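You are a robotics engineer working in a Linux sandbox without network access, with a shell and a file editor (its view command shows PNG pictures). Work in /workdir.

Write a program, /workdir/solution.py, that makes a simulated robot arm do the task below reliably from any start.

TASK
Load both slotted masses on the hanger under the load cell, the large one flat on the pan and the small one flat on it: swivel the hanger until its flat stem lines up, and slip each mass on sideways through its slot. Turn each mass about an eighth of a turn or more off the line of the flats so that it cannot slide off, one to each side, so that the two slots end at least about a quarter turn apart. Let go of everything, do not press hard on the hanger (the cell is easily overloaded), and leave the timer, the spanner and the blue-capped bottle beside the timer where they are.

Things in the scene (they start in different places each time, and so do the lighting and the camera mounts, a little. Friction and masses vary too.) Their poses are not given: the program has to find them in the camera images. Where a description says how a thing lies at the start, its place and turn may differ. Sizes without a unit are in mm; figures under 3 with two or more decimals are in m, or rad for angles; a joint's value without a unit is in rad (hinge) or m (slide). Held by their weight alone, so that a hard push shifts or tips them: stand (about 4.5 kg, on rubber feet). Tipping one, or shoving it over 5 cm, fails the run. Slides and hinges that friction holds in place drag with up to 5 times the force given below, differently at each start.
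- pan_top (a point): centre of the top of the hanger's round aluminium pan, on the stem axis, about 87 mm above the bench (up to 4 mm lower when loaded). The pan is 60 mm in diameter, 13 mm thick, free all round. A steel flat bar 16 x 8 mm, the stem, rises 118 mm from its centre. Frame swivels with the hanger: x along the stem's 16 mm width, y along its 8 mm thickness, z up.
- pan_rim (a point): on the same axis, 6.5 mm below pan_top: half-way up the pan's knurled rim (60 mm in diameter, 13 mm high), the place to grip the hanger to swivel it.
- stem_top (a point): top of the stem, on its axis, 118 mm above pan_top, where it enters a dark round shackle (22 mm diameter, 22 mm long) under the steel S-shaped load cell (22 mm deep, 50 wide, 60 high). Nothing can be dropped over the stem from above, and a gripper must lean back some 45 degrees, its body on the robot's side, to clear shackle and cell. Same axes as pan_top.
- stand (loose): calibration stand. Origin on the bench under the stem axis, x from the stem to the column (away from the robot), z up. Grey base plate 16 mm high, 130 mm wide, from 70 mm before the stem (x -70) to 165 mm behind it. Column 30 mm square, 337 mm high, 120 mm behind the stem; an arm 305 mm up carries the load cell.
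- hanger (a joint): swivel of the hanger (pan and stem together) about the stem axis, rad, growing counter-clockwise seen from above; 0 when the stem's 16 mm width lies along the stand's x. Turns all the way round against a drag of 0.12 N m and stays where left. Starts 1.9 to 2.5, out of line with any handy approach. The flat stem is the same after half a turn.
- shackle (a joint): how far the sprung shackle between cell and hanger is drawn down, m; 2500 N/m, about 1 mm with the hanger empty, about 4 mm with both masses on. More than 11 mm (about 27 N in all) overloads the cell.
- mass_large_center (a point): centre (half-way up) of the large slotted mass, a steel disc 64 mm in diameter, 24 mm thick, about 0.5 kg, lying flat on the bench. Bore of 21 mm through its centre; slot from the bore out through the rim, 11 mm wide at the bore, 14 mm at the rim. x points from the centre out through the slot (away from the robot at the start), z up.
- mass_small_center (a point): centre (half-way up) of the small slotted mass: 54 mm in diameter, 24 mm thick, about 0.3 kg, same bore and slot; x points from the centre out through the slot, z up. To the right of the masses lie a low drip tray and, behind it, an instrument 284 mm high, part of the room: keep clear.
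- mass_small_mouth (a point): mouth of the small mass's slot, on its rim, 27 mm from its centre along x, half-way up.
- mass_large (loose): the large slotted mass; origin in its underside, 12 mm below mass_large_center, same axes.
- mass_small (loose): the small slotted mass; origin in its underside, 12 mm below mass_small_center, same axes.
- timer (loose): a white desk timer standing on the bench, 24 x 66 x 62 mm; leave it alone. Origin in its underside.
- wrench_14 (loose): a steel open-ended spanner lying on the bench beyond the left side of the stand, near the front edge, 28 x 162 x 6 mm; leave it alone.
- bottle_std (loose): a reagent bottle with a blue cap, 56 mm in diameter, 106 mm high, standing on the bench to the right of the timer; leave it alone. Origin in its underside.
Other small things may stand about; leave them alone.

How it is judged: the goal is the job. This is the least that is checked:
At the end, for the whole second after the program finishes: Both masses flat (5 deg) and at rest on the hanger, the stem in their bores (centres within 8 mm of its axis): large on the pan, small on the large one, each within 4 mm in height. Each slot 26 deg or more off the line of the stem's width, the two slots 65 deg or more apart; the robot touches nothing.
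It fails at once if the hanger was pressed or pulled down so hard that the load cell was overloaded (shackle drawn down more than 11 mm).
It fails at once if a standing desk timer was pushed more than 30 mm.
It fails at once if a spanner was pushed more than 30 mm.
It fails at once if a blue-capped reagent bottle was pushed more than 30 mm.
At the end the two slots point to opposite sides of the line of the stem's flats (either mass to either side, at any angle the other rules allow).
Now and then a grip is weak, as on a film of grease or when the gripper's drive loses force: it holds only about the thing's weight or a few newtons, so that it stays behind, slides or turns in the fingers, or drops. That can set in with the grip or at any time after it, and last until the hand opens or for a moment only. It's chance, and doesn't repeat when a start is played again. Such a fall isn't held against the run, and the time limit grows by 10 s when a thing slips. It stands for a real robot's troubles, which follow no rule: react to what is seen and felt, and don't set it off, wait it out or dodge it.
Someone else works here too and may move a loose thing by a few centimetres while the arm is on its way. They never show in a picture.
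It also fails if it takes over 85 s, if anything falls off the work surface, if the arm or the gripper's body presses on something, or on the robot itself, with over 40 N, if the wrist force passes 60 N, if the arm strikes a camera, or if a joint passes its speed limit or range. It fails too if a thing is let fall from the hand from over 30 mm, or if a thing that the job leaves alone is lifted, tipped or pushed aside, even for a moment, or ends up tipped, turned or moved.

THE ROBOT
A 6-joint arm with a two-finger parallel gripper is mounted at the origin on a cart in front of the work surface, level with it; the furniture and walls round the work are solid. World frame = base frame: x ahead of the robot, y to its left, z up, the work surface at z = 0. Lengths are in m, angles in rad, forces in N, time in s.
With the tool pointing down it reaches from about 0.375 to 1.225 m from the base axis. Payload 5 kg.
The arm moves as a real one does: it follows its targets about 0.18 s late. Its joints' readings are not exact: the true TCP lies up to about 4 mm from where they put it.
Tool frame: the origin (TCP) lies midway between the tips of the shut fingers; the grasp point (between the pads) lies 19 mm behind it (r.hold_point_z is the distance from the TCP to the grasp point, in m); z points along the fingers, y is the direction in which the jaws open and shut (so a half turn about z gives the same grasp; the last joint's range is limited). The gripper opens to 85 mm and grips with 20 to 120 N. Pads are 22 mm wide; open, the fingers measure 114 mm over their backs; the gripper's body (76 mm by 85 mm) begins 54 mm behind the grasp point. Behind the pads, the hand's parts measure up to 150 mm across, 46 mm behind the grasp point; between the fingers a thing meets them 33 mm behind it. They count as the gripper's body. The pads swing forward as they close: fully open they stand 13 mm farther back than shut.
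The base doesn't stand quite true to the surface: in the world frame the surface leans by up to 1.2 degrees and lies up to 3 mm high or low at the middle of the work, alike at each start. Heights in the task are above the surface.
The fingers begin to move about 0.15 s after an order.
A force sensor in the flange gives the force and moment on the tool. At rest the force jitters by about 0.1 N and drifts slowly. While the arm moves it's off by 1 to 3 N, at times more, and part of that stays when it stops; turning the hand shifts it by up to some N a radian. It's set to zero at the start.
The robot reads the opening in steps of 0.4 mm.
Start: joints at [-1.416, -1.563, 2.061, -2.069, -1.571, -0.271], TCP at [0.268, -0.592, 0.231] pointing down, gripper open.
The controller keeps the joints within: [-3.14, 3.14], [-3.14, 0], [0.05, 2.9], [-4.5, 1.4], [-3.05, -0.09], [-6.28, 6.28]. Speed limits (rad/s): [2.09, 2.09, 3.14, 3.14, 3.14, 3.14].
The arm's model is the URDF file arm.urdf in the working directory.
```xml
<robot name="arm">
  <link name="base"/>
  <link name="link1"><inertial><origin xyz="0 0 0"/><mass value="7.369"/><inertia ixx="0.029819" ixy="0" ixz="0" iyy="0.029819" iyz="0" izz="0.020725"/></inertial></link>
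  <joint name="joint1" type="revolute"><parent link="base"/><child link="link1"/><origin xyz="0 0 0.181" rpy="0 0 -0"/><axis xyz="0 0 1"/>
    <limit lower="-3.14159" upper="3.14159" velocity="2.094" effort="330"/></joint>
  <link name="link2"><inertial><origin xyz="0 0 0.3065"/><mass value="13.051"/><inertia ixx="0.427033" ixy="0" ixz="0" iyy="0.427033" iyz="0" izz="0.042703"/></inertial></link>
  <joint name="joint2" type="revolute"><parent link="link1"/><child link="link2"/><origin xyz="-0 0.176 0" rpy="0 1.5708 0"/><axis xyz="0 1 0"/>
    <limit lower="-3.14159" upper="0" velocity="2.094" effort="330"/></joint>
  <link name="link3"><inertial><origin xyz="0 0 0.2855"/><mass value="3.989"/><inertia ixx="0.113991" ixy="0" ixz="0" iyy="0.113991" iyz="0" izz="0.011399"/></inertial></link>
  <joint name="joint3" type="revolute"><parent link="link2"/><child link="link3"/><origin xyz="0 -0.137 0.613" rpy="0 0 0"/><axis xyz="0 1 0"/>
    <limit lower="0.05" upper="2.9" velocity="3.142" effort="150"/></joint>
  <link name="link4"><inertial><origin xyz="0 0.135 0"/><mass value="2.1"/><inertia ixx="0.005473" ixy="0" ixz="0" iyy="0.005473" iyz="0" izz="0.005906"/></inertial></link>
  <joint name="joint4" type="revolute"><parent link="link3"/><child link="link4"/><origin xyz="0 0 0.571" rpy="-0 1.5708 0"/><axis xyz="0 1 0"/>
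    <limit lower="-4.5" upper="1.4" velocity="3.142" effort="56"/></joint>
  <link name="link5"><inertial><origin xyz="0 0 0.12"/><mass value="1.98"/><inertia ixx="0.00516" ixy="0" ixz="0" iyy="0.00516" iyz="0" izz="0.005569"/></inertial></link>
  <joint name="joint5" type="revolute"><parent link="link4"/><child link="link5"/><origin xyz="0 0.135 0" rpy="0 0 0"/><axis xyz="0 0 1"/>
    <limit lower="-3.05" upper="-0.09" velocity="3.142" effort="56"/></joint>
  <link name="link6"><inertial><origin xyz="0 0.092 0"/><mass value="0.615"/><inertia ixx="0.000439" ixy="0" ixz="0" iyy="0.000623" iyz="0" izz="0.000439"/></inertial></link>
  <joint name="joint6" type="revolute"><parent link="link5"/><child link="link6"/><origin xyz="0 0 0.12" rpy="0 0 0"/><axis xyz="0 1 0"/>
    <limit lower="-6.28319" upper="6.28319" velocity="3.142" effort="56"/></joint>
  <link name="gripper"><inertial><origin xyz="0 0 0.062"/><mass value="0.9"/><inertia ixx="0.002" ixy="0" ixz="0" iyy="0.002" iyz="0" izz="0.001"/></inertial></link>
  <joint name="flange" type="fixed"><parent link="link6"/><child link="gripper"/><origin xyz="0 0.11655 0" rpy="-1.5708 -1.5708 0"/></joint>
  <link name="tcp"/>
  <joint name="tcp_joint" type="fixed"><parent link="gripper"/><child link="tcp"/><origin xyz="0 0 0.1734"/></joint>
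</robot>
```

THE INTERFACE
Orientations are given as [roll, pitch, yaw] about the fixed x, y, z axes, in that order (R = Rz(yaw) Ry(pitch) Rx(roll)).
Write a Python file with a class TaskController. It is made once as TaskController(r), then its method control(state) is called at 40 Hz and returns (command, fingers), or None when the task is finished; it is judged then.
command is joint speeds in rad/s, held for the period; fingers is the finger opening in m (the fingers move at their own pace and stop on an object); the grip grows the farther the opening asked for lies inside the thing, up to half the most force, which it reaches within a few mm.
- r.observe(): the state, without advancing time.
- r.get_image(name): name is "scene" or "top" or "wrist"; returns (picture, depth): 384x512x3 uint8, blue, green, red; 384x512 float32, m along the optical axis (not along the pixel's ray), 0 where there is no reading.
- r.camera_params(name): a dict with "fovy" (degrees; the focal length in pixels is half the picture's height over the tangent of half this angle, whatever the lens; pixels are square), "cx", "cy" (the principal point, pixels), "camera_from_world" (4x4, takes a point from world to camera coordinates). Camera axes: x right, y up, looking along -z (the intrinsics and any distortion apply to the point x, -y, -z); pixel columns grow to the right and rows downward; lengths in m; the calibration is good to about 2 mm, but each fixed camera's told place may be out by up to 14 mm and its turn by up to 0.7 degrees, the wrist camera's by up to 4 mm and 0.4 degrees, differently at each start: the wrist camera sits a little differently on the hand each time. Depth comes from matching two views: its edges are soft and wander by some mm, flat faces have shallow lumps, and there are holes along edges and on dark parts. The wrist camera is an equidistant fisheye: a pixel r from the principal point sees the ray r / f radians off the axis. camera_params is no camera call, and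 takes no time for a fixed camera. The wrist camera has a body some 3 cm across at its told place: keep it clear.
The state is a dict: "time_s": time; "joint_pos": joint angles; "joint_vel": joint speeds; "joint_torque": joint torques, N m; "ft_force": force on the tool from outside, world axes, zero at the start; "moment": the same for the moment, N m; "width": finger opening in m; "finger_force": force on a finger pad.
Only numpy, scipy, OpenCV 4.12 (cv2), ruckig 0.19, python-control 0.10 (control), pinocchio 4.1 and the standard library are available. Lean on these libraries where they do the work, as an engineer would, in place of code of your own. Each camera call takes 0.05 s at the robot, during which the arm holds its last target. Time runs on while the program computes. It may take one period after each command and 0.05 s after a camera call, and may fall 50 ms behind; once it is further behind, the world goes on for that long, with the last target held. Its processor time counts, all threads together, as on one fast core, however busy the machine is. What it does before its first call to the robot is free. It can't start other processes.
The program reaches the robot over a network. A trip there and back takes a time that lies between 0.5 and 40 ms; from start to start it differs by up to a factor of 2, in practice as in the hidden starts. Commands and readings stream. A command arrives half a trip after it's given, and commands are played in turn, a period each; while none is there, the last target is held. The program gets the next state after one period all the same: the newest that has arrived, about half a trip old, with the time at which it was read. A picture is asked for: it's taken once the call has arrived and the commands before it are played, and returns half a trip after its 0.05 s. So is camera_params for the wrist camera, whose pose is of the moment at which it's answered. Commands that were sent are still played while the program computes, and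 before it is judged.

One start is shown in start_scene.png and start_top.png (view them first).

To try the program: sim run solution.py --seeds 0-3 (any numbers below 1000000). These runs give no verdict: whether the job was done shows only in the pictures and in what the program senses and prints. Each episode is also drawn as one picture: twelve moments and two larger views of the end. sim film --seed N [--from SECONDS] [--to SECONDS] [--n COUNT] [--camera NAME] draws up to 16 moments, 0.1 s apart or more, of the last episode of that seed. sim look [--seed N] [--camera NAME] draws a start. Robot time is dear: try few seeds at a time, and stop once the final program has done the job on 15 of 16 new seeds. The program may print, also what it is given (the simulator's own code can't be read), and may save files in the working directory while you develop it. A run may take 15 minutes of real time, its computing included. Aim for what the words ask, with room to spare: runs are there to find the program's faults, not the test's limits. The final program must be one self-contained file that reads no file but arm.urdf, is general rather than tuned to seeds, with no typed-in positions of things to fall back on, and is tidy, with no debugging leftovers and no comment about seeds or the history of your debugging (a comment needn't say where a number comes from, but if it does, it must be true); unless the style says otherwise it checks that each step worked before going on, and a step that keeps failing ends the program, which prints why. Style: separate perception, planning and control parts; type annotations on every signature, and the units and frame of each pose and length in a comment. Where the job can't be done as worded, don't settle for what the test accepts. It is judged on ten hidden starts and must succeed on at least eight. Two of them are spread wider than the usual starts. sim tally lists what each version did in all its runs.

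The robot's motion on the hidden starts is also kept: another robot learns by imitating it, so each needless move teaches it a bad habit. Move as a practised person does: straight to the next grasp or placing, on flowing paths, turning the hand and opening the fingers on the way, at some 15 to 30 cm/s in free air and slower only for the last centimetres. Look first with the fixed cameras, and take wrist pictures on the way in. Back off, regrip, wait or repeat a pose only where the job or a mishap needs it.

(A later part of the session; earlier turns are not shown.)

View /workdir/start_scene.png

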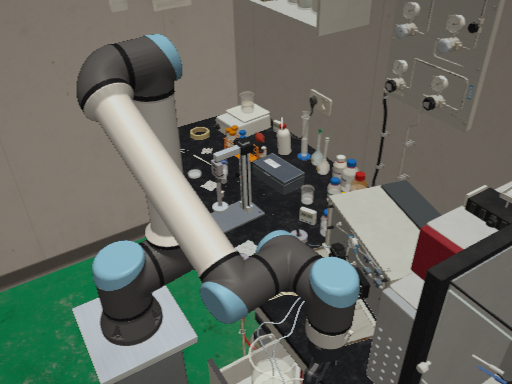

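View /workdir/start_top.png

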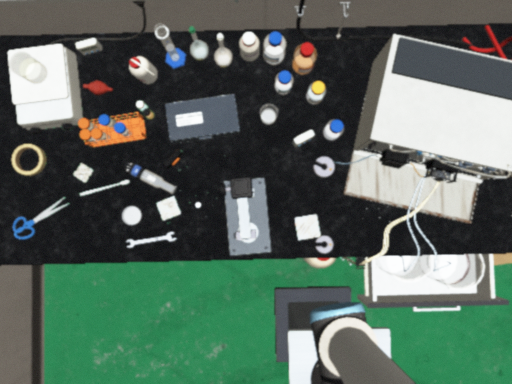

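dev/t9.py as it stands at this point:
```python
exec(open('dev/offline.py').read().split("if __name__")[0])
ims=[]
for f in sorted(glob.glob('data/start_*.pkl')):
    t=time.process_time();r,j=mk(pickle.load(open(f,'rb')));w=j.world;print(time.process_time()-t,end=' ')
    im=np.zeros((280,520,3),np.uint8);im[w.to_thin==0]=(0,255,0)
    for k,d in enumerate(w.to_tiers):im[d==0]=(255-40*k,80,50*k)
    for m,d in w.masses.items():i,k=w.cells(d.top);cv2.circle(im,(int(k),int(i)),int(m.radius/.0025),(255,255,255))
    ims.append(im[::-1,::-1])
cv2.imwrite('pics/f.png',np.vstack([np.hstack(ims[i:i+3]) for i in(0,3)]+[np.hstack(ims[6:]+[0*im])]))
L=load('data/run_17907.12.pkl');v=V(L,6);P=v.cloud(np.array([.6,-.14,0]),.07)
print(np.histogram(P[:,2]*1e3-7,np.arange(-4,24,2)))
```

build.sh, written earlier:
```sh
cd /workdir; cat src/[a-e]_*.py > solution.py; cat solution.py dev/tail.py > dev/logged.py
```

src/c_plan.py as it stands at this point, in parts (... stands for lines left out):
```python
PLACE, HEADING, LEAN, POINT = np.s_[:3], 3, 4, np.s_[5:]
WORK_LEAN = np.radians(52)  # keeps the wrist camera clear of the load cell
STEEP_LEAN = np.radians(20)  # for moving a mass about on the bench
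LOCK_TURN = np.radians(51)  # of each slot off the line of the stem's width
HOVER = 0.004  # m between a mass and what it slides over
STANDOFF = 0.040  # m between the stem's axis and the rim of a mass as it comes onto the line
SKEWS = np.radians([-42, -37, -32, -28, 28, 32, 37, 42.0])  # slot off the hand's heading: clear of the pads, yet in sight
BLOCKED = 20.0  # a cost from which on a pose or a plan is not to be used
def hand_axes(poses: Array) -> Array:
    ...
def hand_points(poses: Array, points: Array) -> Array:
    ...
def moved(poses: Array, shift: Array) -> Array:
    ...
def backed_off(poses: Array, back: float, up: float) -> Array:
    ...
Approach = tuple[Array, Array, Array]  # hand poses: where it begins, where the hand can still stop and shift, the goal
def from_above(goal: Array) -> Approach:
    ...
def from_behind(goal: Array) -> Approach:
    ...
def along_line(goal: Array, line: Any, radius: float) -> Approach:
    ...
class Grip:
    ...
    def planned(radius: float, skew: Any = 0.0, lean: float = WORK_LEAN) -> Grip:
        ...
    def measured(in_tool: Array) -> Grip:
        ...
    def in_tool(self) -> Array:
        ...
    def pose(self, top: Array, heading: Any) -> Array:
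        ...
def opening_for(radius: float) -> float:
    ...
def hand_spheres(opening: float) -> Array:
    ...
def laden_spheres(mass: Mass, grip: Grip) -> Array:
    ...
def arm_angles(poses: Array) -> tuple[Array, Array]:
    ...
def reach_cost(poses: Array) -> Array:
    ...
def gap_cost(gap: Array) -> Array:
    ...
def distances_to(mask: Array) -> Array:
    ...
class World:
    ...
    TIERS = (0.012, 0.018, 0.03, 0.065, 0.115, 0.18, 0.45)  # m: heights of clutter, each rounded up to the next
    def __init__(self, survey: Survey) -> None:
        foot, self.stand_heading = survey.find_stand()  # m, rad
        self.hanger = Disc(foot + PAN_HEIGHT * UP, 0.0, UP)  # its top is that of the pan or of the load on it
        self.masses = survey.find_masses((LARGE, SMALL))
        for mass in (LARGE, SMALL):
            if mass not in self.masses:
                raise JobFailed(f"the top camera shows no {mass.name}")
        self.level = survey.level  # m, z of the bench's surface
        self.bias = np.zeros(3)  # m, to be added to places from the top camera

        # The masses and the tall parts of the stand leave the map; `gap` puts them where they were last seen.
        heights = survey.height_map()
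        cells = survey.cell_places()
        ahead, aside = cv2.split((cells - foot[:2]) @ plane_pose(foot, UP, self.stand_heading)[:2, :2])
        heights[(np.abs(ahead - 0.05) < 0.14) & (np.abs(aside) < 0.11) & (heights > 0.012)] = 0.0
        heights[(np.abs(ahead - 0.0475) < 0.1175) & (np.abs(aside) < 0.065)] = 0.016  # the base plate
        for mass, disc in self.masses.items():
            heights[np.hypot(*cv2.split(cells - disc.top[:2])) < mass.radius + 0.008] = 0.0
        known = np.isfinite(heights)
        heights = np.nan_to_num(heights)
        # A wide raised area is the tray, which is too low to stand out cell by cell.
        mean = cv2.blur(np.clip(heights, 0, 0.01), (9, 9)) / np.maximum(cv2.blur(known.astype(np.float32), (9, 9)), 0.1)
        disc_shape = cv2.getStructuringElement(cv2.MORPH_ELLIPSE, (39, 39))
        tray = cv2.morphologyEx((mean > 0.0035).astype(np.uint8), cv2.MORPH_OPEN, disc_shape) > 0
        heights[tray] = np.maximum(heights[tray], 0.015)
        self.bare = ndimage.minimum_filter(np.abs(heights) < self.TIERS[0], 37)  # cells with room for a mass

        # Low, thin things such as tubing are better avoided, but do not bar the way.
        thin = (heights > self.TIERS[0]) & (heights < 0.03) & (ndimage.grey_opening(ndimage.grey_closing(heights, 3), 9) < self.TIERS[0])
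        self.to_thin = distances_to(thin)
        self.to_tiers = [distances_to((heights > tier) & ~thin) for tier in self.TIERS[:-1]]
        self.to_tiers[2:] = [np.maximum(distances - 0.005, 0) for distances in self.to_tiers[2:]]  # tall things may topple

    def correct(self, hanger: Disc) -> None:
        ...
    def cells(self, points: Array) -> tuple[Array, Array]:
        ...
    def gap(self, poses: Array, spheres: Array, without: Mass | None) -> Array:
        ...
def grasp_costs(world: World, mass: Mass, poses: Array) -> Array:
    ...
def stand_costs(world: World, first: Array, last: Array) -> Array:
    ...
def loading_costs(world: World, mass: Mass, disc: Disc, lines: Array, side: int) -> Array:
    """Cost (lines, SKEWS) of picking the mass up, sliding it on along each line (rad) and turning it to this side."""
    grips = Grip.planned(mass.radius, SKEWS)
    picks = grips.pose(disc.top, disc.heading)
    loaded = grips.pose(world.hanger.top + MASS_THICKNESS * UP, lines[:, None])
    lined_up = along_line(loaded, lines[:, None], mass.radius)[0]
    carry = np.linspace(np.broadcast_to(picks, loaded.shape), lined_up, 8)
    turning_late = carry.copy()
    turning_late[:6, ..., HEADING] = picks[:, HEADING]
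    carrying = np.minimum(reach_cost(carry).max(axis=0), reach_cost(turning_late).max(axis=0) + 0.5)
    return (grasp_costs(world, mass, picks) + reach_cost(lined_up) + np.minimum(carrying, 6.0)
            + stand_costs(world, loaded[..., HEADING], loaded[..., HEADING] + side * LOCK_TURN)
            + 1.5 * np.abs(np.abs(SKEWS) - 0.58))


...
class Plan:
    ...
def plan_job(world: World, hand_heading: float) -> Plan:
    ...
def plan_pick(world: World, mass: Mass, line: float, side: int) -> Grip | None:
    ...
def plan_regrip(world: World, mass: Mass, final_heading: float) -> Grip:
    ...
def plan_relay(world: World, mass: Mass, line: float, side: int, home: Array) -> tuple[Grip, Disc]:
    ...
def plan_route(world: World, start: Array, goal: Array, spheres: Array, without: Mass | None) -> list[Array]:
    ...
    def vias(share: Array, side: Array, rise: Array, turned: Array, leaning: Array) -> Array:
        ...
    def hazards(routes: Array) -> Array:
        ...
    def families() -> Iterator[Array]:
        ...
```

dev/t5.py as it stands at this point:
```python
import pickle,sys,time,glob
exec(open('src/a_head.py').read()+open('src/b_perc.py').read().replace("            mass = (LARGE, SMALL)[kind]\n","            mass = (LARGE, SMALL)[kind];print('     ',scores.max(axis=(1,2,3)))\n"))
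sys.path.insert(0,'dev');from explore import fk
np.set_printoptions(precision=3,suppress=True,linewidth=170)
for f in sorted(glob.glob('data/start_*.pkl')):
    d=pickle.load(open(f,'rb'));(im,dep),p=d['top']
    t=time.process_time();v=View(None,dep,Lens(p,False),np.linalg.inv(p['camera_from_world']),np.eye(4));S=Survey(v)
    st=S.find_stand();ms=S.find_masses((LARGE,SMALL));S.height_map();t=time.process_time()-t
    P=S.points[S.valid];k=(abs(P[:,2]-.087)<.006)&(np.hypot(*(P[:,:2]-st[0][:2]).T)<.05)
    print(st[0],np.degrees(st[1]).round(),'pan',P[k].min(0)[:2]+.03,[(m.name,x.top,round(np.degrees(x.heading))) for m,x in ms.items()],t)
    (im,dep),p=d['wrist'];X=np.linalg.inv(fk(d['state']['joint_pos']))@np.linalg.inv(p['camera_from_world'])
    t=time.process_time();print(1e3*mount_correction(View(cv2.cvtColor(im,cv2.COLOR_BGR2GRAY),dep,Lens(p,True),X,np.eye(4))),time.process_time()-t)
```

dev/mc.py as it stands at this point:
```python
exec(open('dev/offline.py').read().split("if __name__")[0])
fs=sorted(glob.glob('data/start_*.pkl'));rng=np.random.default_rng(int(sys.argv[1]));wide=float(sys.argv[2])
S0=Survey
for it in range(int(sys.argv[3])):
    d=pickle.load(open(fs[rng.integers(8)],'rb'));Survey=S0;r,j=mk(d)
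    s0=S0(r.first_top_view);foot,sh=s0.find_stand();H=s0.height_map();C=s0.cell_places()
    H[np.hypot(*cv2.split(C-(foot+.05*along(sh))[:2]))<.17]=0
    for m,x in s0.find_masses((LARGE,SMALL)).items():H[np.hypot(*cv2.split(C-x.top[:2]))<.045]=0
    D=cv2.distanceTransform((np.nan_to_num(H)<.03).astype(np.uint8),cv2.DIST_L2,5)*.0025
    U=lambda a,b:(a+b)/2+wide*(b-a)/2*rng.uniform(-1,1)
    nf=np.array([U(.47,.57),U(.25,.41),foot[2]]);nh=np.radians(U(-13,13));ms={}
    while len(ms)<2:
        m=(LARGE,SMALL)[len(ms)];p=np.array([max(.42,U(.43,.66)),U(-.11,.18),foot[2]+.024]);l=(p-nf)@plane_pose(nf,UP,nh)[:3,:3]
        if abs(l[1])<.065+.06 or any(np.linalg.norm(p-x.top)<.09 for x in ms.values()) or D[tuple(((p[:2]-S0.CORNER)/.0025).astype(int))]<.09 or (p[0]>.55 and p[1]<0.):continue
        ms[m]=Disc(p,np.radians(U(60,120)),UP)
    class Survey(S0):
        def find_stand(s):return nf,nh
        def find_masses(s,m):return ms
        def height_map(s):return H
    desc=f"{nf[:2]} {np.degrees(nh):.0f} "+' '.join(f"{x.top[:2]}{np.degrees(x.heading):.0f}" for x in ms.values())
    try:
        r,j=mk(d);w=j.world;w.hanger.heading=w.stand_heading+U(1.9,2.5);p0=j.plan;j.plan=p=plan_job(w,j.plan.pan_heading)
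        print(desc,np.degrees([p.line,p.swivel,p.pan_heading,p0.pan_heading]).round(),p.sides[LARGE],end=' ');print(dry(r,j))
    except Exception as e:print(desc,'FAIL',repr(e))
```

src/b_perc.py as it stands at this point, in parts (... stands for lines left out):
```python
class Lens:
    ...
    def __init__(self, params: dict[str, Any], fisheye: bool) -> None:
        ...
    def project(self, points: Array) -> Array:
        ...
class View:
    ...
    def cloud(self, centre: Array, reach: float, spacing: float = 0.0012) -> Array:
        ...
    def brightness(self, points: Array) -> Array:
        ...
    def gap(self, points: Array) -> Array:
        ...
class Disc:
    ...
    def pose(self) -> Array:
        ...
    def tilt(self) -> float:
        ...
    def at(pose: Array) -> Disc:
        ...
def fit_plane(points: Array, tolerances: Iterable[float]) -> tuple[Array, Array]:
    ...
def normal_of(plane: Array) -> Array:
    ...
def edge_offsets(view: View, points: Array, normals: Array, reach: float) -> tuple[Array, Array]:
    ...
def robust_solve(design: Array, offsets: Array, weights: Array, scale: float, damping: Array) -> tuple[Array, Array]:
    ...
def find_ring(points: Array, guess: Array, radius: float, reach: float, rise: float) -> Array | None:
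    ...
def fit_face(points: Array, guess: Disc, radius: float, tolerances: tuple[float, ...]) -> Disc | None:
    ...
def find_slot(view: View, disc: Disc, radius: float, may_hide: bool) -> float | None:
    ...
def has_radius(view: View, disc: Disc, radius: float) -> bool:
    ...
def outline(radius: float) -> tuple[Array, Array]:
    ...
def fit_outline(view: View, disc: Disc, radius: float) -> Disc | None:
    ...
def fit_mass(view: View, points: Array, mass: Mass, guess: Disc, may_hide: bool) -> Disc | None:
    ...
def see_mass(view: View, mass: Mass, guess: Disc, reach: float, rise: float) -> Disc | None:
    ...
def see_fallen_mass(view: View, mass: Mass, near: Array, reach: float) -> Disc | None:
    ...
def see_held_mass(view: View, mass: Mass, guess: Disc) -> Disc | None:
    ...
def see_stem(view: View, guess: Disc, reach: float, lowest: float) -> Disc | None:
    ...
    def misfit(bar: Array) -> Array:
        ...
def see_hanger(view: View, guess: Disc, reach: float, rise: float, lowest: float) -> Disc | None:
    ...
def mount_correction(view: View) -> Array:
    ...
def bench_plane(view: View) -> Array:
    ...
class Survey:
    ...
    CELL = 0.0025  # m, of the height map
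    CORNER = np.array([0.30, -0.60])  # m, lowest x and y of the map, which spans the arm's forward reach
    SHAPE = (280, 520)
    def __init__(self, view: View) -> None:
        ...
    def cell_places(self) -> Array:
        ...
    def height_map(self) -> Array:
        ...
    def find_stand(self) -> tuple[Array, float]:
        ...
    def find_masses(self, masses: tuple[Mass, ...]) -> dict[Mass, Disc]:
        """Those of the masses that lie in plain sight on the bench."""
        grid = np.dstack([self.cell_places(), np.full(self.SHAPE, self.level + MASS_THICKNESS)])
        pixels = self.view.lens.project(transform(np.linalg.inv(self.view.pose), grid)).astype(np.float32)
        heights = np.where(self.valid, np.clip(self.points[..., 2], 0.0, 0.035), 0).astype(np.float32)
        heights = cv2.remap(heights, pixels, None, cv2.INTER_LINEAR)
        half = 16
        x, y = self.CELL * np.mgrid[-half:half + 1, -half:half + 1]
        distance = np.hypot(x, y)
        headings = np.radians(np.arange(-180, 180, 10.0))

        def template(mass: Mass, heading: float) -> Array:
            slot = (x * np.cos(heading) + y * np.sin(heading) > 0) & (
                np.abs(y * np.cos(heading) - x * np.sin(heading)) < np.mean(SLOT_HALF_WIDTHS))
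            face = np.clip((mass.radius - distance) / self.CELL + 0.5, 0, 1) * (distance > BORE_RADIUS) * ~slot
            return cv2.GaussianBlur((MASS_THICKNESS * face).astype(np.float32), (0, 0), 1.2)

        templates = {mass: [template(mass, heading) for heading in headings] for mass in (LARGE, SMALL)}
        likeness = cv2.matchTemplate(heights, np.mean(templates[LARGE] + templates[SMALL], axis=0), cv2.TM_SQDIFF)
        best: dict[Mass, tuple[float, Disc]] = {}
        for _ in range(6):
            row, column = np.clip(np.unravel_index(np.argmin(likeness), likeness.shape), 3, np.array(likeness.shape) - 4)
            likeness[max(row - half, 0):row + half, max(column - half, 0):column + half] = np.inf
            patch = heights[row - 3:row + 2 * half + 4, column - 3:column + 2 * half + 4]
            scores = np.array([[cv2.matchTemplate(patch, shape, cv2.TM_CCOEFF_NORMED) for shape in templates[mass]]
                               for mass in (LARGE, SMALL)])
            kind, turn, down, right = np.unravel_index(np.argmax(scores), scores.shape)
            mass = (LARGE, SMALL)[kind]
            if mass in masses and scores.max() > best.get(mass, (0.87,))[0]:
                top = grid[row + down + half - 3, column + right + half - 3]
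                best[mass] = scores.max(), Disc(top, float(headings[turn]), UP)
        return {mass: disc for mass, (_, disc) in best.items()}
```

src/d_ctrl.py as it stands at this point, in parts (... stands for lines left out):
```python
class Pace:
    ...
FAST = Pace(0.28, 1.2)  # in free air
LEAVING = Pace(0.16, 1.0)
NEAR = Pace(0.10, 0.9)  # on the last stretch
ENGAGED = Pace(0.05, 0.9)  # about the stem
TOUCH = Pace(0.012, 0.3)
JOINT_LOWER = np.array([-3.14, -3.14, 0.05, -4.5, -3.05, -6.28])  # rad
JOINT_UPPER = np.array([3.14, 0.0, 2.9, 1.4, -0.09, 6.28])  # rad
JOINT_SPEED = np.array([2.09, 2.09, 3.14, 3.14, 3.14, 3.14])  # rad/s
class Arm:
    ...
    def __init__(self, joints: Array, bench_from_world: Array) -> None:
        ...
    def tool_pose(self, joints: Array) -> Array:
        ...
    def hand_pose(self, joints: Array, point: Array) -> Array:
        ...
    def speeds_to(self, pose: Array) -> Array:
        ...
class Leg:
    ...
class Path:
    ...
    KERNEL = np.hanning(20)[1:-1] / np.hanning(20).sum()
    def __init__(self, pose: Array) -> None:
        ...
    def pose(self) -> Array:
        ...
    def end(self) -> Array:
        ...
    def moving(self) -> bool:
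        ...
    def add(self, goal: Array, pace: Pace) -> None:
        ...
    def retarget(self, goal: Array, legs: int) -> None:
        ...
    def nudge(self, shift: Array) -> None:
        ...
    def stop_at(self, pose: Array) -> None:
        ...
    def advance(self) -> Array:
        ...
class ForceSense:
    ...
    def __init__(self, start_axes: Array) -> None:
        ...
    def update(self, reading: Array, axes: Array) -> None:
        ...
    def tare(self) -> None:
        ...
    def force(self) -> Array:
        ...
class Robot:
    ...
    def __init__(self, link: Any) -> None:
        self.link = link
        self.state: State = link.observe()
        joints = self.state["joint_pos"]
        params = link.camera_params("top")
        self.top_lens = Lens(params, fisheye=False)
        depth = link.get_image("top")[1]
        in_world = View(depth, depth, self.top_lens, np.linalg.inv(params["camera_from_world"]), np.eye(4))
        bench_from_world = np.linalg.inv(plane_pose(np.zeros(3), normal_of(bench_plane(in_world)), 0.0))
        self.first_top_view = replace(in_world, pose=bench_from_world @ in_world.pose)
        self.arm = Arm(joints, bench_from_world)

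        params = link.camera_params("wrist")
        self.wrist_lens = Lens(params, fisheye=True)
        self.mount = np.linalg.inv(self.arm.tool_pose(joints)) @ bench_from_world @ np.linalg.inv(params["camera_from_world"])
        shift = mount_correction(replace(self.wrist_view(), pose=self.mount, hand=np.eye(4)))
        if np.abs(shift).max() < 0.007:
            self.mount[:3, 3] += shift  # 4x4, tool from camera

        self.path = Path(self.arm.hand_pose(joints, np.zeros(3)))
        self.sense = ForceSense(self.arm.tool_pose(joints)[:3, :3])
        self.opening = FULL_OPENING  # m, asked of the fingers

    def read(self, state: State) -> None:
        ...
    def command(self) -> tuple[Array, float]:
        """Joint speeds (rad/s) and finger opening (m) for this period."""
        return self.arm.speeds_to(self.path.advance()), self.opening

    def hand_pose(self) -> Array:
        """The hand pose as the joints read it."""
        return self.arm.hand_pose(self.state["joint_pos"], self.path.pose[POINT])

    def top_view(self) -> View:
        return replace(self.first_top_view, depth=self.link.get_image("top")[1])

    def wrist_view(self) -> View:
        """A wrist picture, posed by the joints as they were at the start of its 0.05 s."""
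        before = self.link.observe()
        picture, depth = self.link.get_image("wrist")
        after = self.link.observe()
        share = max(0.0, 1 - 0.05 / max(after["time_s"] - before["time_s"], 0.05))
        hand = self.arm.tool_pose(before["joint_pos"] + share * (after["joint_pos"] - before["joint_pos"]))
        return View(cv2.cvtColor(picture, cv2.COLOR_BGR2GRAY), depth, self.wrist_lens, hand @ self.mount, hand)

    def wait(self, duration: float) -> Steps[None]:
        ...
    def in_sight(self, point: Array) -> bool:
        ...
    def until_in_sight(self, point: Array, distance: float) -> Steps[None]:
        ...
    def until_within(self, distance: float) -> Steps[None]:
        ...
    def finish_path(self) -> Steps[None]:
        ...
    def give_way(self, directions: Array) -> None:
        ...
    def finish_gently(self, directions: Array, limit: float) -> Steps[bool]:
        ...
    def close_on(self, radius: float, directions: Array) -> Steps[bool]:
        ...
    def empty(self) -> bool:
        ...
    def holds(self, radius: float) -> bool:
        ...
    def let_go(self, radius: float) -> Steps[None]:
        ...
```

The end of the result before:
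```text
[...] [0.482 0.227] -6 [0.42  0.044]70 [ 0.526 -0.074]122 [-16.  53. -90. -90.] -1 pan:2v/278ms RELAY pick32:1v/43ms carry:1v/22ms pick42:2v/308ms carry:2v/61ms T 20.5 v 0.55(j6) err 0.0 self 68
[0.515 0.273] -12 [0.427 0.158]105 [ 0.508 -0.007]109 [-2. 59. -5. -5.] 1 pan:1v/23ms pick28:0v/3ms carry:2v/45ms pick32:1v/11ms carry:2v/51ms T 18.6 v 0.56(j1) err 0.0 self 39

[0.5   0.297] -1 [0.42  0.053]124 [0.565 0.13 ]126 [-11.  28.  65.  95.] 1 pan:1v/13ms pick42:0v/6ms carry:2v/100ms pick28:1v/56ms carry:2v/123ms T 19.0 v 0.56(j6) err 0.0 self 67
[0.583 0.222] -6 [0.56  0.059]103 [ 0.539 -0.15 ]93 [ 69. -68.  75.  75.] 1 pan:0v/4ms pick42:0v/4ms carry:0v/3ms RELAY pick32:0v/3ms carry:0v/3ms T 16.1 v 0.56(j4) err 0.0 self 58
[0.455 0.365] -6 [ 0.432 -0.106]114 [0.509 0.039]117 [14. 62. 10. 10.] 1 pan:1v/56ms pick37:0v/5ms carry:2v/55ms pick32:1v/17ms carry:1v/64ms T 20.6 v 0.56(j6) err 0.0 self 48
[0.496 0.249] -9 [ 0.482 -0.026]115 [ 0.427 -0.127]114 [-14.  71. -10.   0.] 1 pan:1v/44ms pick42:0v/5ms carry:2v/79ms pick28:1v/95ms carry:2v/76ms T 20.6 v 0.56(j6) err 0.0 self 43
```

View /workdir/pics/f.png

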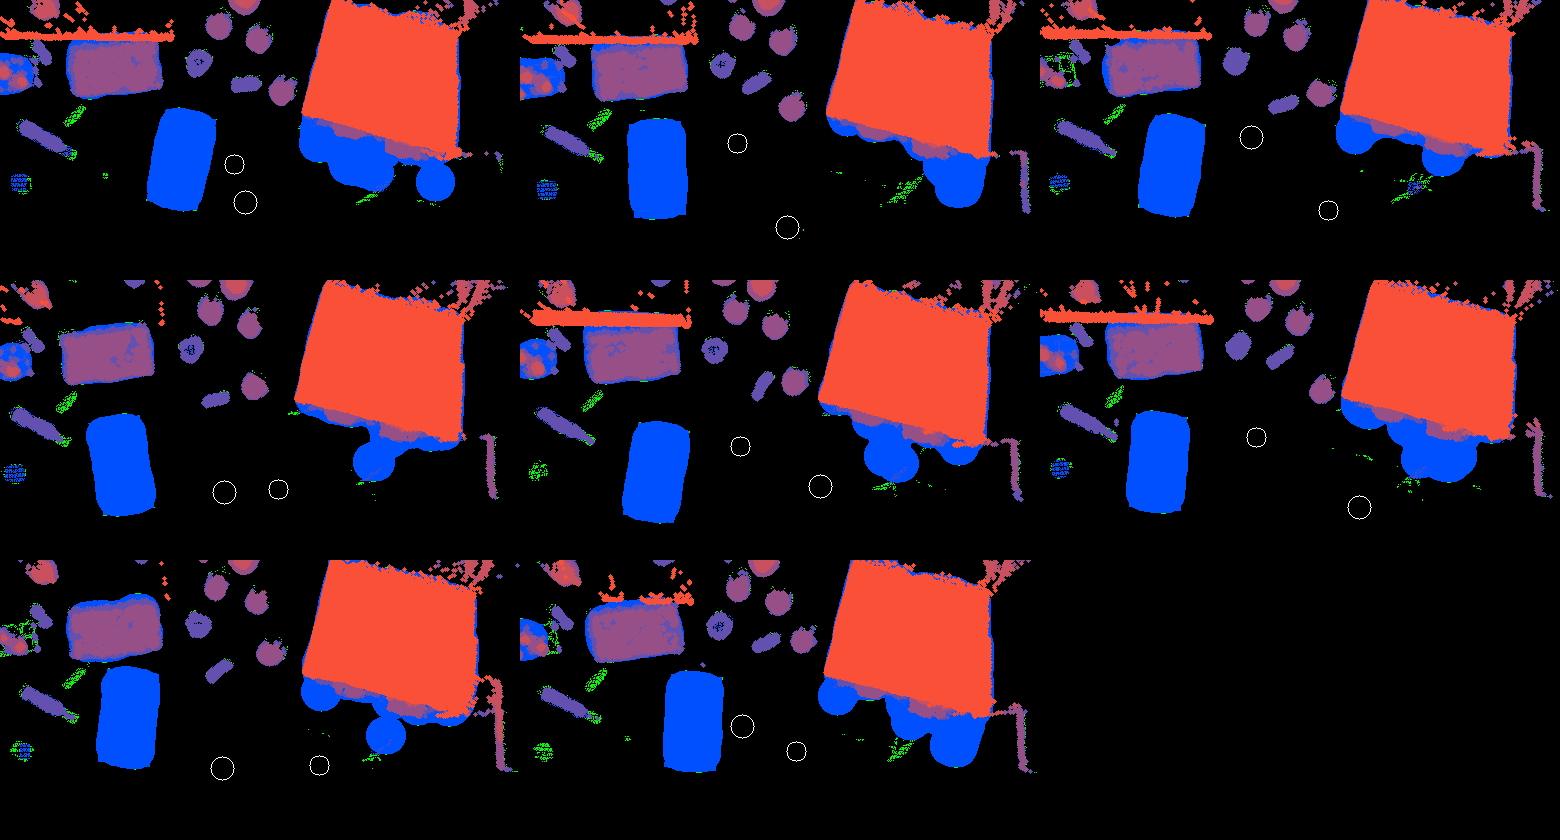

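```bash
cd /workdir; python - <<'E'
s=open('src/c_plan.py').read()
old=s[s.index("        known = np.isfinite(heights)"):s.index("        self.bare =")]
s=s.replace(old,'''        heights = np.nan_to_num(heights)
        heights[survey.tray() & ((np.abs(ahead - 0.05) > 0.14) | (np.abs(aside) > 0.11)) & (np.abs(heights) < 0.018)] = 0.018
''')
old=s[s.index("    carry = np.linspace("):s.index("    carrying = ")]
s=s.replace(old,'''    carry = np.linspace(np.broadcast_to(picks, loaded.shape), lined_up, 16)
    turning_late = carry.copy()
    turning_late[:11, ..., HEADING] = picks[:, HEADING]
    turning_late[10:, ..., HEADING] = np.linspace(turning_late[10, ..., HEADING], lined_up[..., HEADING], 6)
''')
open('src/c_plan.py','w').write(s)
s=open('src/b_perc.py').read()
s=s.replace('''    def find_stand(''','''    def onto_map(self, image: Array, height: float) -> Array:
        """What an image from this camera shows over each cell of the map, at this height (m) above the bench."""
        places = np.dstack([self.cell_places(), np.full(self.SHAPE, self.level + height)])
        pixels = self.view.lens.project(cv2.transform(places, np.linalg.inv(self.view.pose)[:3]))
        return cv2.remap(image, pixels.astype(np.float32), None, cv2.INTER_LINEAR)

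    def tray(self) -> Array:
        """Cells of wide, light areas on the dark bench: the drip tray is too low to show well in the heights."""
        grey = self.onto_map(self.view.grey, 0.01)
        light = (grey > np.median(self.view.grey[self.valid & (np.abs(self.points[..., 2]) < 0.003)]) + 50).astype(np.uint8)
        cores = cv2.distanceTransform(cv2.morphologyEx(light, cv2.MORPH_CLOSE, np.ones((3, 3))), cv2.DIST_L2, 5) * self.CELL > 0.053
        return (light > 0) & (cv2.distanceTransform((~cores).astype(np.uint8), cv2.DIST_L2, 5) * self.CELL < 0.08)

    def find_stand(''')
old=s[s.index("        grid = np.dstack([self.cell_places(), np.full(self.SHAPE, self.level + MASS"):s.index("        half = 16")]
s=s.replace(old,'''        heights = np.where(self.valid, np.clip(self.points[..., 2], 0.0, 0.035), 0).astype(np.float32)
        heights = self.onto_map(heights, MASS_THICKNESS)
''')
s=s.replace("top = grid[row + down + half - 3, column + right + half - 3]","place = self.CORNER + self.CELL * (np.array([row + down, column + right]) + half - 3)")
s=s.replace("Disc(top, float(headings[turn]), UP)","Disc(np.append(place, self.level + MASS_THICKNESS), float(headings[turn]), UP)")
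open('src/b_perc.py','w').write(s)
s=open('src/d_ctrl.py').read()
s=s.replace('''        depth = link.get_image("top")[1]
        in_world = View(depth, depth, self.top_lens, np''','''        in_world = View(*self.picture("top"), Lens(params, fisheye=False), np''').replace("        self.top_lens = Lens(params, fisheye=False)\n","")
s=s.replace('''    def top_view(self) -> View:
        return replace(self.first_top_view, depth=self.link.get_image("top")[1])
''','''    def picture(self, camera: str) -> tuple[Array, Array]:
        """Grey levels and depth (m)."""
        colour, depth = self.link.get_image(camera)
        return cv2.cvtColor(colour, cv2.COLOR_BGR2GRAY), depth

    def top_view(self) -> View:
        grey, depth = self.picture("top")
        return replace(self.first_top_view, grey=grey, depth=depth)
''')
s=s.replace('''picture, depth = self.link.get_image("wrist")''','''grey, depth = self.picture("wrist")''').replace("View(cv2.cvtColor(picture, cv2.COLOR_BGR2GRAY), depth,","View(grey, depth,")
open('src/d_ctrl.py','w').write(s)
E
sh dev/build.sh; export OMP_NUM_THREADS=1; python dev/t9.py; python dev/offline.py >/tmp/o0 & python dev/mc.py 1 1 30 > /tmp/o1 & python dev/mc.py 2 1.35 30 > /tmp/o2 & python dev/mc.py 3 1.35 30 >/tmp/o3; wait; cat /tmp/o0; for f in 1 2 3; do echo; cat /tmp/o$f| grep -E 'FAIL|RELAY|2v|err [1-9]|self (-|[0-9]$|1[0-9]$)'; done
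```

View /workdir/pics/f.png

```text
0.34521355600000003 0.3351436699999999 0.33307342200000023 0.3114883119999998 0.3233192370000002 0.3780672110000003 0.36000175799999967 0.3375895990000002 (array([   2,  894, 1411,   72, 3969, 5154,  159,  147,  156,  224,  482,   33,    3]), array([-4, -2,  0,  2,  4,  6,  8, 10, 12, 14, 16, 18, 20, 22]))
[0.552 0.255] -12 [ 68. -29.  70.  80.] 1 pan:0v/4ms pick32:0v/4ms carry:0v/3ms pick28:0v/3ms carry:0v/3ms T 13.9 v 0.56(j4) err 0.0 self 58
[0.552 0.255] -12 [ 68. -63.  80.  80.] 1 pan:0v/4ms pick32:1v/6ms carry:0v/3ms pick28:0v/3ms carry:0v/3ms T 15.0 v 0.56(j4) err 0.0 self 61
[0.528 0.352] 3 [ 73. -39.  80.  75.] 1 pan:1v/11ms RELAY pick32:0v/3ms carry:0v/3ms pick32:0v/3ms carry:0v/4ms T 15.2 v 0.56(j4) err 0.0 self 68
[0.528 0.352] 3 [ 73. -73.  75.  75.] 1 pan:1v/11ms RELAY pick32:1v/21ms carry:0v/4ms pick32:0v/4ms carry:0v/3ms T 16.2 v 0.56(j4) err 0.0 self 69
[0.537 0.378] -10 [ 70. -29.  70.  70.] 1 pan:1v/11ms pick42:0v/7ms carry:0v/3ms pick32:0v/3ms carry:0v/3ms T 15.8 v 0.56(j4) err 0.0 self 45
[0.537 0.378] -10 [ 70. -63.  70.  70.] 1 pan:1v/11ms pick42:1v/36ms carry:0v/5ms pick32:0v/5ms carry:0v/5ms T 16.7 v 0.56(j4) err 0.0 self 48
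[0.488 0.387] 9 [ 69. -49.  80.  80.] 1 pan:1v/15ms pick28:1v/15ms carry:0v/3ms pick-28:0v/6ms carry:0v/6ms T 16.5 v 0.56(j4) err 0.0 self 31
[0.488 0.387] 9 [ 69. -83.  80.  80.] 1 pan:1v/16ms pick28:1v/25ms carry:0v/3ms pick-28:0v/3ms carry:0v/3ms T 17.4 v 0.56(j1) err 0.0 self 32
[0.47  0.366] -10 [ 70. -29.  70.  80.] 1 pan:1v/12ms pick28:1v/10ms carry:1v/7ms pick28:0v/4ms carry:0v/3ms T 16.6 v 0.57(j4) err 0.0 self 24
[0.47  0.366] -10 [ 70. -63.  75.  80.] 1 pan:1v/18ms pick28:1v/52ms carry:1v/9ms pick28:0v/5ms carry:0v/5ms T 17.2 v 0.57(j4) err 0.0 self 23
[0.496 0.407] -4 [ 61. -44.  75.  75.] 1 pan:1v/31ms pick28:1v/55ms carry:1v/27ms pick37:0v/5ms carry:0v/5ms T 17.6 v 0.56(j4) err 0.0 self 25
[0.496 0.407] -4 [ 61. -78.  75.  75.] 1 pan:1v/31ms pick28:2v/128ms carry:1v/28ms pick37:0v/6ms carry:0v/5ms T 18.8 v 0.54(j4) err 0.0 self 24
[0.557 0.382] -6 [ 74. -29.  75.  75.] 1 pan:1v/16ms pick37:0v/5ms carry:0v/5ms pick28:0v/6ms carry:0v/5ms T 16.8 v 0.56(j4) err 0.0 self 51
[0.557 0.382] -6 [-16.  27.  50.  75.] 1 pan:1v/41ms pick32:0v/5ms carry:1v/18ms pick-28:0v/6ms carry:1v/42ms T 19.4 v 0.57(j4) err 0.0 self 34
[0.546 0.269] -4 [ 76. -29.  75.  85.] 1 pan:0v/4ms pick32:0v/3ms carry:0v/3ms pick28:0v/3ms carry:0v/3ms T 14.0 v 0.55(j4) err 0.0 self 19
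[0.546 0.269] -4 [ 76. -63.  85.  85.] 1 pan:0v/4ms pick32:0v/4ms carry:0v/3ms pick28:0v/4ms carry:0v/4ms T 15.0 v 0.56(j4) err 0.0 self 19

[0.51  0.251] -6 [ 0.527 -0.079]98 [0.517 0.1  ]99 [ 74. -44.  90.  95.] 1 pan:0v/4ms RELAY pick28:0v/3ms carry:0v/3ms pick28:0v/3ms carry:0v/3ms T 14.6 v 0.56(j6) err 0.0 self 27
[0.569 0.371] -4 [0.578 0.   ]83 [ 0.546 -0.105]90 [ 76. -62.  75.  75.] 1 [0.569 0.371] -4 [0.578 0.   ]83 [ 0.546 -0.105]90 FAIL JobFailed('the small mass lies where the hand cannot get at it')
[0.489 0.358] 2 [0.466 0.166]69 [ 0.547 -0.068]103 [ 62. -58.  75.  80.] -1 [0.489 0.358] 2 [0.466 0.166]69 [ 0.547 -0.068]103 FAIL JobFailed('the small mass lies where the hand cannot get at it')
[0.475 0.278] -8 [0.554 0.021]117 [0.584 0.135]116 [-13.  65.  -5.   0.] -1 pan:1v/30ms pick28:0v/4ms carry:2v/77ms pick42:2v/216ms carry:2v/97ms T 20.7 v 0.55(j6) err 0.0 self 48
[0.472 0.382] -11 [0.451 0.169]105 [ 0.508 -0.072]83 [ 54. -56.  75.  75.] 1 pan:1v/14ms pick32:1v/9ms carry:1v/6ms RELAY pick-28:0v/4ms carry:0v/4ms T 17.3 v 0.57(j4) err 0.0 self 45
[0.549 0.396] 4 [ 0.435 -0.091]118 [0.579 0.165]81 [ 79. -60.  75.  75.] 1 pan:1v/12ms RELAY pick37:1v/19ms carry:0v/4ms pick32:0v/4ms carry:0v/3ms T 17.2 v 0.56(j4) err 0.0 self 85
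[0.524 0.284] 7 [ 0.548 -0.022]70 [0.439 0.132]63 [ 72. -72.  70.  70.] 1 pan:1v/13ms RELAY pick32:1v/25ms carry:0v/4ms RELAY pick-28:0v/4ms carry:0v/4ms T 15.5 v 0.57(j4) err 0.0 self 53
[0.551 0.398] 4 [0.467 0.018]86 [0.575 0.001]101 [ 84. -36.  75.  75.] 1 pan:1v/12ms pick28:0v/6ms carry:0v/6ms RELAY pick32:0v/4ms carry:0v/3ms T 17.1 v 0.55(j4) err 0.0 self 25

[0.493 0.398] -14 [0.576 0.124]65 [ 0.42  -0.053]103 [ 61. -54.  70.  70.] 1 pan:1v/25ms pick42:1v/19ms carry:0v/5ms RELAY pick-28:0v/5ms carry:0v/5ms T 17.1 v 0.52(j4) err 0.0 self 48
[0.495 0.422] -1 [ 0.422 -0.082]121 [0.601 0.172]102 [ 79. -42.  80.  80.] 1 pan:1v/32ms RELAY pick32:1v/24ms carry:0v/6ms pick28:0v/5ms carry:0v/5ms T 17.5 v 0.56(j4) err 0.0 self 59
[0.482 0.244] -16 [0.608 0.018]122 [ 0.451 -0.093]64 [-26.  39. -40. -45.] 1 pan:2v/266ms pick37:1v/138ms carry:2v/163ms pick-28:2v/258ms carry:2v/267ms T 23.8 v 0.56(j6) err 0.0 self 35
[0.468 0.226] 12 [0.421 0.016]89 [0.582 0.037]125 [ 77. -73. -10. -10.] -1 [0.468 0.226] 12 [0.421 0.016]89 [0.582 0.037]125 FAIL JobFailed('the hand has no clear way to where it has to go')
[0.536 0.331] 16 [0.46  0.109]94 [ 0.42  -0.045]125 [ 91. -64.  75.  75.] 1 pan:1v/10ms pick28:1v/13ms carry:0v/3ms RELAY pick32:0v/4ms carry:0v/3ms T 16.7 v 0.56(j4) err 0.0 self 62
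[0.454 0.286] -17 [ 0.528 -0.036]53 [ 0.436 -0.079]85 [-27.  53. -50. -40.] 1 [0.454 0.286] -17 [ 0.528 -0.036]53 [ 0.436 -0.079]85 FAIL JobFailed('the large mass lies where the hand cannot get at it')
[0.491 0.418] 16 [ 0.42  -0.079]95 [0.447 0.018]104 [ 96. -65.  80.  80.] 1 [0.491 0.418] 16 [ 0.42  -0.079]95 [0.447 0.018]104 FAIL JobFailed('the large mass lies where the hand cannot get at it')
[0.57  0.393] -16 [ 0.42  -0.061]100 [0.509 0.014]115 [ 64. -61.  65.  65.] 1 pan:1v/11ms RELAY pick37:1v/18ms carry:0v/4ms pick32:0v/3ms carry:0v/3ms T 18.4 v 0.56(j4) err 0.0 self 37
[0.559 0.31 ] 17 [0.563 0.119]65 [ 0.423 -0.16 ]123 [ 77. -74.  75.  75.] 1 pan:0v/5ms pick32:1v/11ms carry:0v/4ms RELAY pick32:0v/4ms carry:0v/4ms T 16.1 v 0.56(j4) err 0.0 self 41
[0.48  0.278] -1 [0.466 0.09 ]79 [0.584 0.11 ]122 [-11.  56. -90. -85.] -1 pan:2v/293ms pick28:1v/38ms carry:2v/65ms pick42:1v/164ms carry:2v/84ms T 22.1 v 0.55(j6) err 0.0 self 20
[0.54  0.428] -12 [0.551 0.105]89 [0.673 0.128]121 [ 68. -28.  65.  70.] 1 pan:1v/17ms pick37:0v/4ms carry:0v/4ms RELAY pick37:0v/4ms carry:0v/3ms T 15.9 v 0.53(j4) err 0.0 self 68
[0.461 0.401] 16 [0.42  0.148]108 [0.478 0.03 ]122 [ 96. -34. 100.  75.] 1 pan:1v/10ms RELAY pick32:0v/4ms carry:0v/3ms pick32:0v/3ms carry:0v/3ms T 15.8 v 0.56(j6) err 0.0 self 87
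[0.516 0.299] -11 [ 0.537 -0.09 ]114 [0.598 0.126]71 [ 69. -23.  65.  70.] 1 pan:1v/9ms RELAY pick32:0v/4ms carry:0v/4ms pick28:0v/4ms carry:0v/3ms T 14.9 v 0.56(j4) err 0.0 self 24
[0.501 0.241] -12 [0.42  0.083]89 [0.522 0.097]125 [ 38. -69.  70.  75.] 1 [0.501 0.241] -12 [0.42  0.083]89 [0.522 0.097]125 FAIL AttributeError("'NoneType' object has no attribute 'skew'")
[0.482 0.227] -6 [0.42  0.044]70 [ 0.526 -0.074]122 [ 39. -72.  65.  75.] 1 [0.482 0.227] -6 [0.42  0.044]70 [ 0.526 -0.074]122 FAIL AttributeError("'NoneType' object has no attribute 'skew'")
[0.58  0.246] -2 [0.527 0.117]77 [ 0.543 -0.133]75 [ 73. -61.  70.  70.] 1 [0.58  0.246] -2 [0.527 0.117]77 [ 0.543 -0.133]75 FAIL JobFailed('the small mass lies where the hand cannot get at it')
[0.516 0.406] 9 [0.42  0.125]58 [0.559 0.104]60 [ 59. -81.  80.  80.] 1 pan:1v/11ms RELAY pick28:1v/13ms carry:0v/4ms pick-32:0v/4ms carry:0v/3ms T 16.6 v 0.56(j1) err 0.0 self 55
[0.494 0.301] 4 [ 0.43  -0.088]113 [0.612 0.017]72 [ 69. -70.  70.  70.] 1 pan:1v/9ms RELAY pick28:1v/39ms carry:1v/7ms RELAY pick-32:0v/3ms carry:0v/3ms T 16.7 v 0.57(j4) err 0.0 self 23
[0.574 0.266] -10 [0.652 0.042]80 [ 0.45  -0.155]123 [ 70. -34.  70.  70.] 1 pan:0v/4ms pick42:0v/3ms carry:0v/3ms RELAY pick32:0v/3ms carry:0v/3ms T 15.0 v 0.56(j4) err 0.0 self 89

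[0.484 0.395] 3 [0.42  0.009]88 [0.439 0.127]59 [ 58. -66.  80.  80.] 1 [0.484 0.395] 3 [0.42  0.009]88 [0.439 0.127]59 FAIL JobFailed('the large mass lies where the hand cannot get at it')
[0.522 0.315] 3 [0.478 0.093]106 [ 0.481 -0.16 ]128 [ 83. -37.  90.  90.] 1 pan:0v/8ms pick32:0v/7ms carry:0v/7ms RELAY pick32:0v/7ms carry:0v/6ms T 15.6 v 0.56(j6) err 0.0 self 71
[0.519 0.249] -1 [ 0.512 -0.153]92 [ 0.51  -0.012]123 [ 79. -41.  90.  95.] 1 [0.519 0.249] -1 [ 0.512 -0.153]92 [ 0.51  -0.012]123 FAIL JobFailed('the large mass lies where the hand cannot get at it')
[0.5   0.297] -1 [0.42  0.053]124 [0.565 0.13 ]126 [ 79. -62.  65.  95.] 1 pan:1v/13ms RELAY pick32:1v/23ms carry:0v/5ms pick28:0v/6ms carry:0v/5ms T 15.6 v 0.56(j6) err 0.0 self 56
[0.562 0.399] -9 [ 0.539 -0.027]71 [0.582 0.067]58 [ 56. -58.  70.  70.] 1 pan:1v/18ms RELAY pick32:1v/30ms carry:0v/6ms pick28:0v/6ms carry:0v/5ms T 17.4 v 0.56(j4) err 0.0 self 33
[0.498 0.271] 1 [0.519 0.101]121 [0.42 0.07]64 [ 76. -63.  65.  95.] 1 pan:1v/15ms pick28:1v/29ms carry:0v/6ms RELAY pick-28:0v/6ms carry:0v/5ms T 15.2 v 0.56(j6) err 0.0 self 51
[0.579 0.338] -17 [0.42  0.002]118 [0.463 0.101]82 [ 43. -55.  65.  65.] 1 pan:1v/19ms RELAY pick28:1v/32ms carry:0v/6ms pick-28:0v/7ms carry:0v/6ms T 16.4 v 0.56(j6) err 0.0 self 41
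[0.583 0.222] -6 [0.56  0.059]103 [ 0.539 -0.15 ]93 [ 69. -68.  75.  75.] 1 [0.583 0.222] -6 [0.56  0.059]103 [ 0.539 -0.15 ]93 FAIL JobFailed('the small mass lies where the hand cannot get at it')
[0.539 0.306] -5 [0.426 0.189]82 [ 0.474 -0.011]103 [ 75. -30.  75.  80.] 1 pan:0v/6ms RELAY pick32:0v/5ms carry:0v/5ms pick28:0v/5ms carry:0v/5ms T 15.0 v 0.55(j6) err 0.0 self 66
[0.518 0.365] 8 [0.42  0.157]85 [0.525 0.059]72 [ 68. -84.  75.  75.] 1 pan:1v/18ms RELAY pick32:1v/19ms carry:0v/6ms pick-28:0v/6ms carry:0v/6ms T 16.6 v 0.55(j4) err 0.0 self 55
[0.541 0.347] 7 [ 0.549 -0.029]85 [ 0.436 -0.156]119 [ 82. -74.  75.  75.] 1 pan:1v/17ms RELAY pick42:1v/51ms carry:0v/5ms RELAY pick32:0v/6ms carry:0v/6ms T 17.9 v 0.56(j4) err 0.0 self 83
[0.455 0.365] -6 [ 0.432 -0.106]114 [0.509 0.039]117 [ 74. -58.  75.  80.] 1 pan:1v/13ms RELAY pick28:1v/43ms carry:1v/12ms pick28:0v/6ms carry:0v/6ms T 17.9 v 0.57(j4) err 0.0 self 25
[0.546 0.412] -9 [ 0.42  -0.004]76 [0.533 0.007]126 [ 71. -28.  70.  70.] 1 pan:1v/11ms RELAY pick37:0v/4ms carry:0v/4ms pick32:0v/3ms carry:0v/4ms T 17.8 v 0.56(j4) err 0.0 self 45
[0.496 0.249] -9 [ 0.482 -0.026]115 [ 0.427 -0.127]114 [ -9.  76. -10.  75.] 1 pan:1v/31ms pick42:0v/3ms carry:2v/49ms RELAY pick42:1v/10ms carry:1v/20ms T 17.9 v 0.56(j6) err 0.0 self 59
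[0.565 0.254] -10 [0.438 0.032]96 [ 0.42  -0.135]54 [ 50. -48.  70.  70.] -1 pan:0v/7ms pick-32:0v/6ms carry:0v/6ms RELAY pick32:1v/16ms carry:1v/11ms T 16.7 v 0.56(j4) err 0.0 self 37
[0.503 0.328] -2 [ 0.454 -0.143]64 [ 0.52  -0.057]110 [ 78. -55.  65.  75.] 1 pan:1v/20ms pick28:1v/57ms carry:0v/4ms RELAY pick28:0v/4ms carry:0v/3ms T 17.9 v 0.56(j4) err 0.0 self 29
[0.504 0.331] -4 [0.568 0.072]96 [ 0.42  -0.012]53 [ 76. -40.  85.  75.] 1 pan:1v/11ms pick37:0v/3ms carry:0v/4ms RELAY pick28:0v/3ms carry:0v/3ms T 15.6 v 0.56(j4) err 0.0 self 45
```

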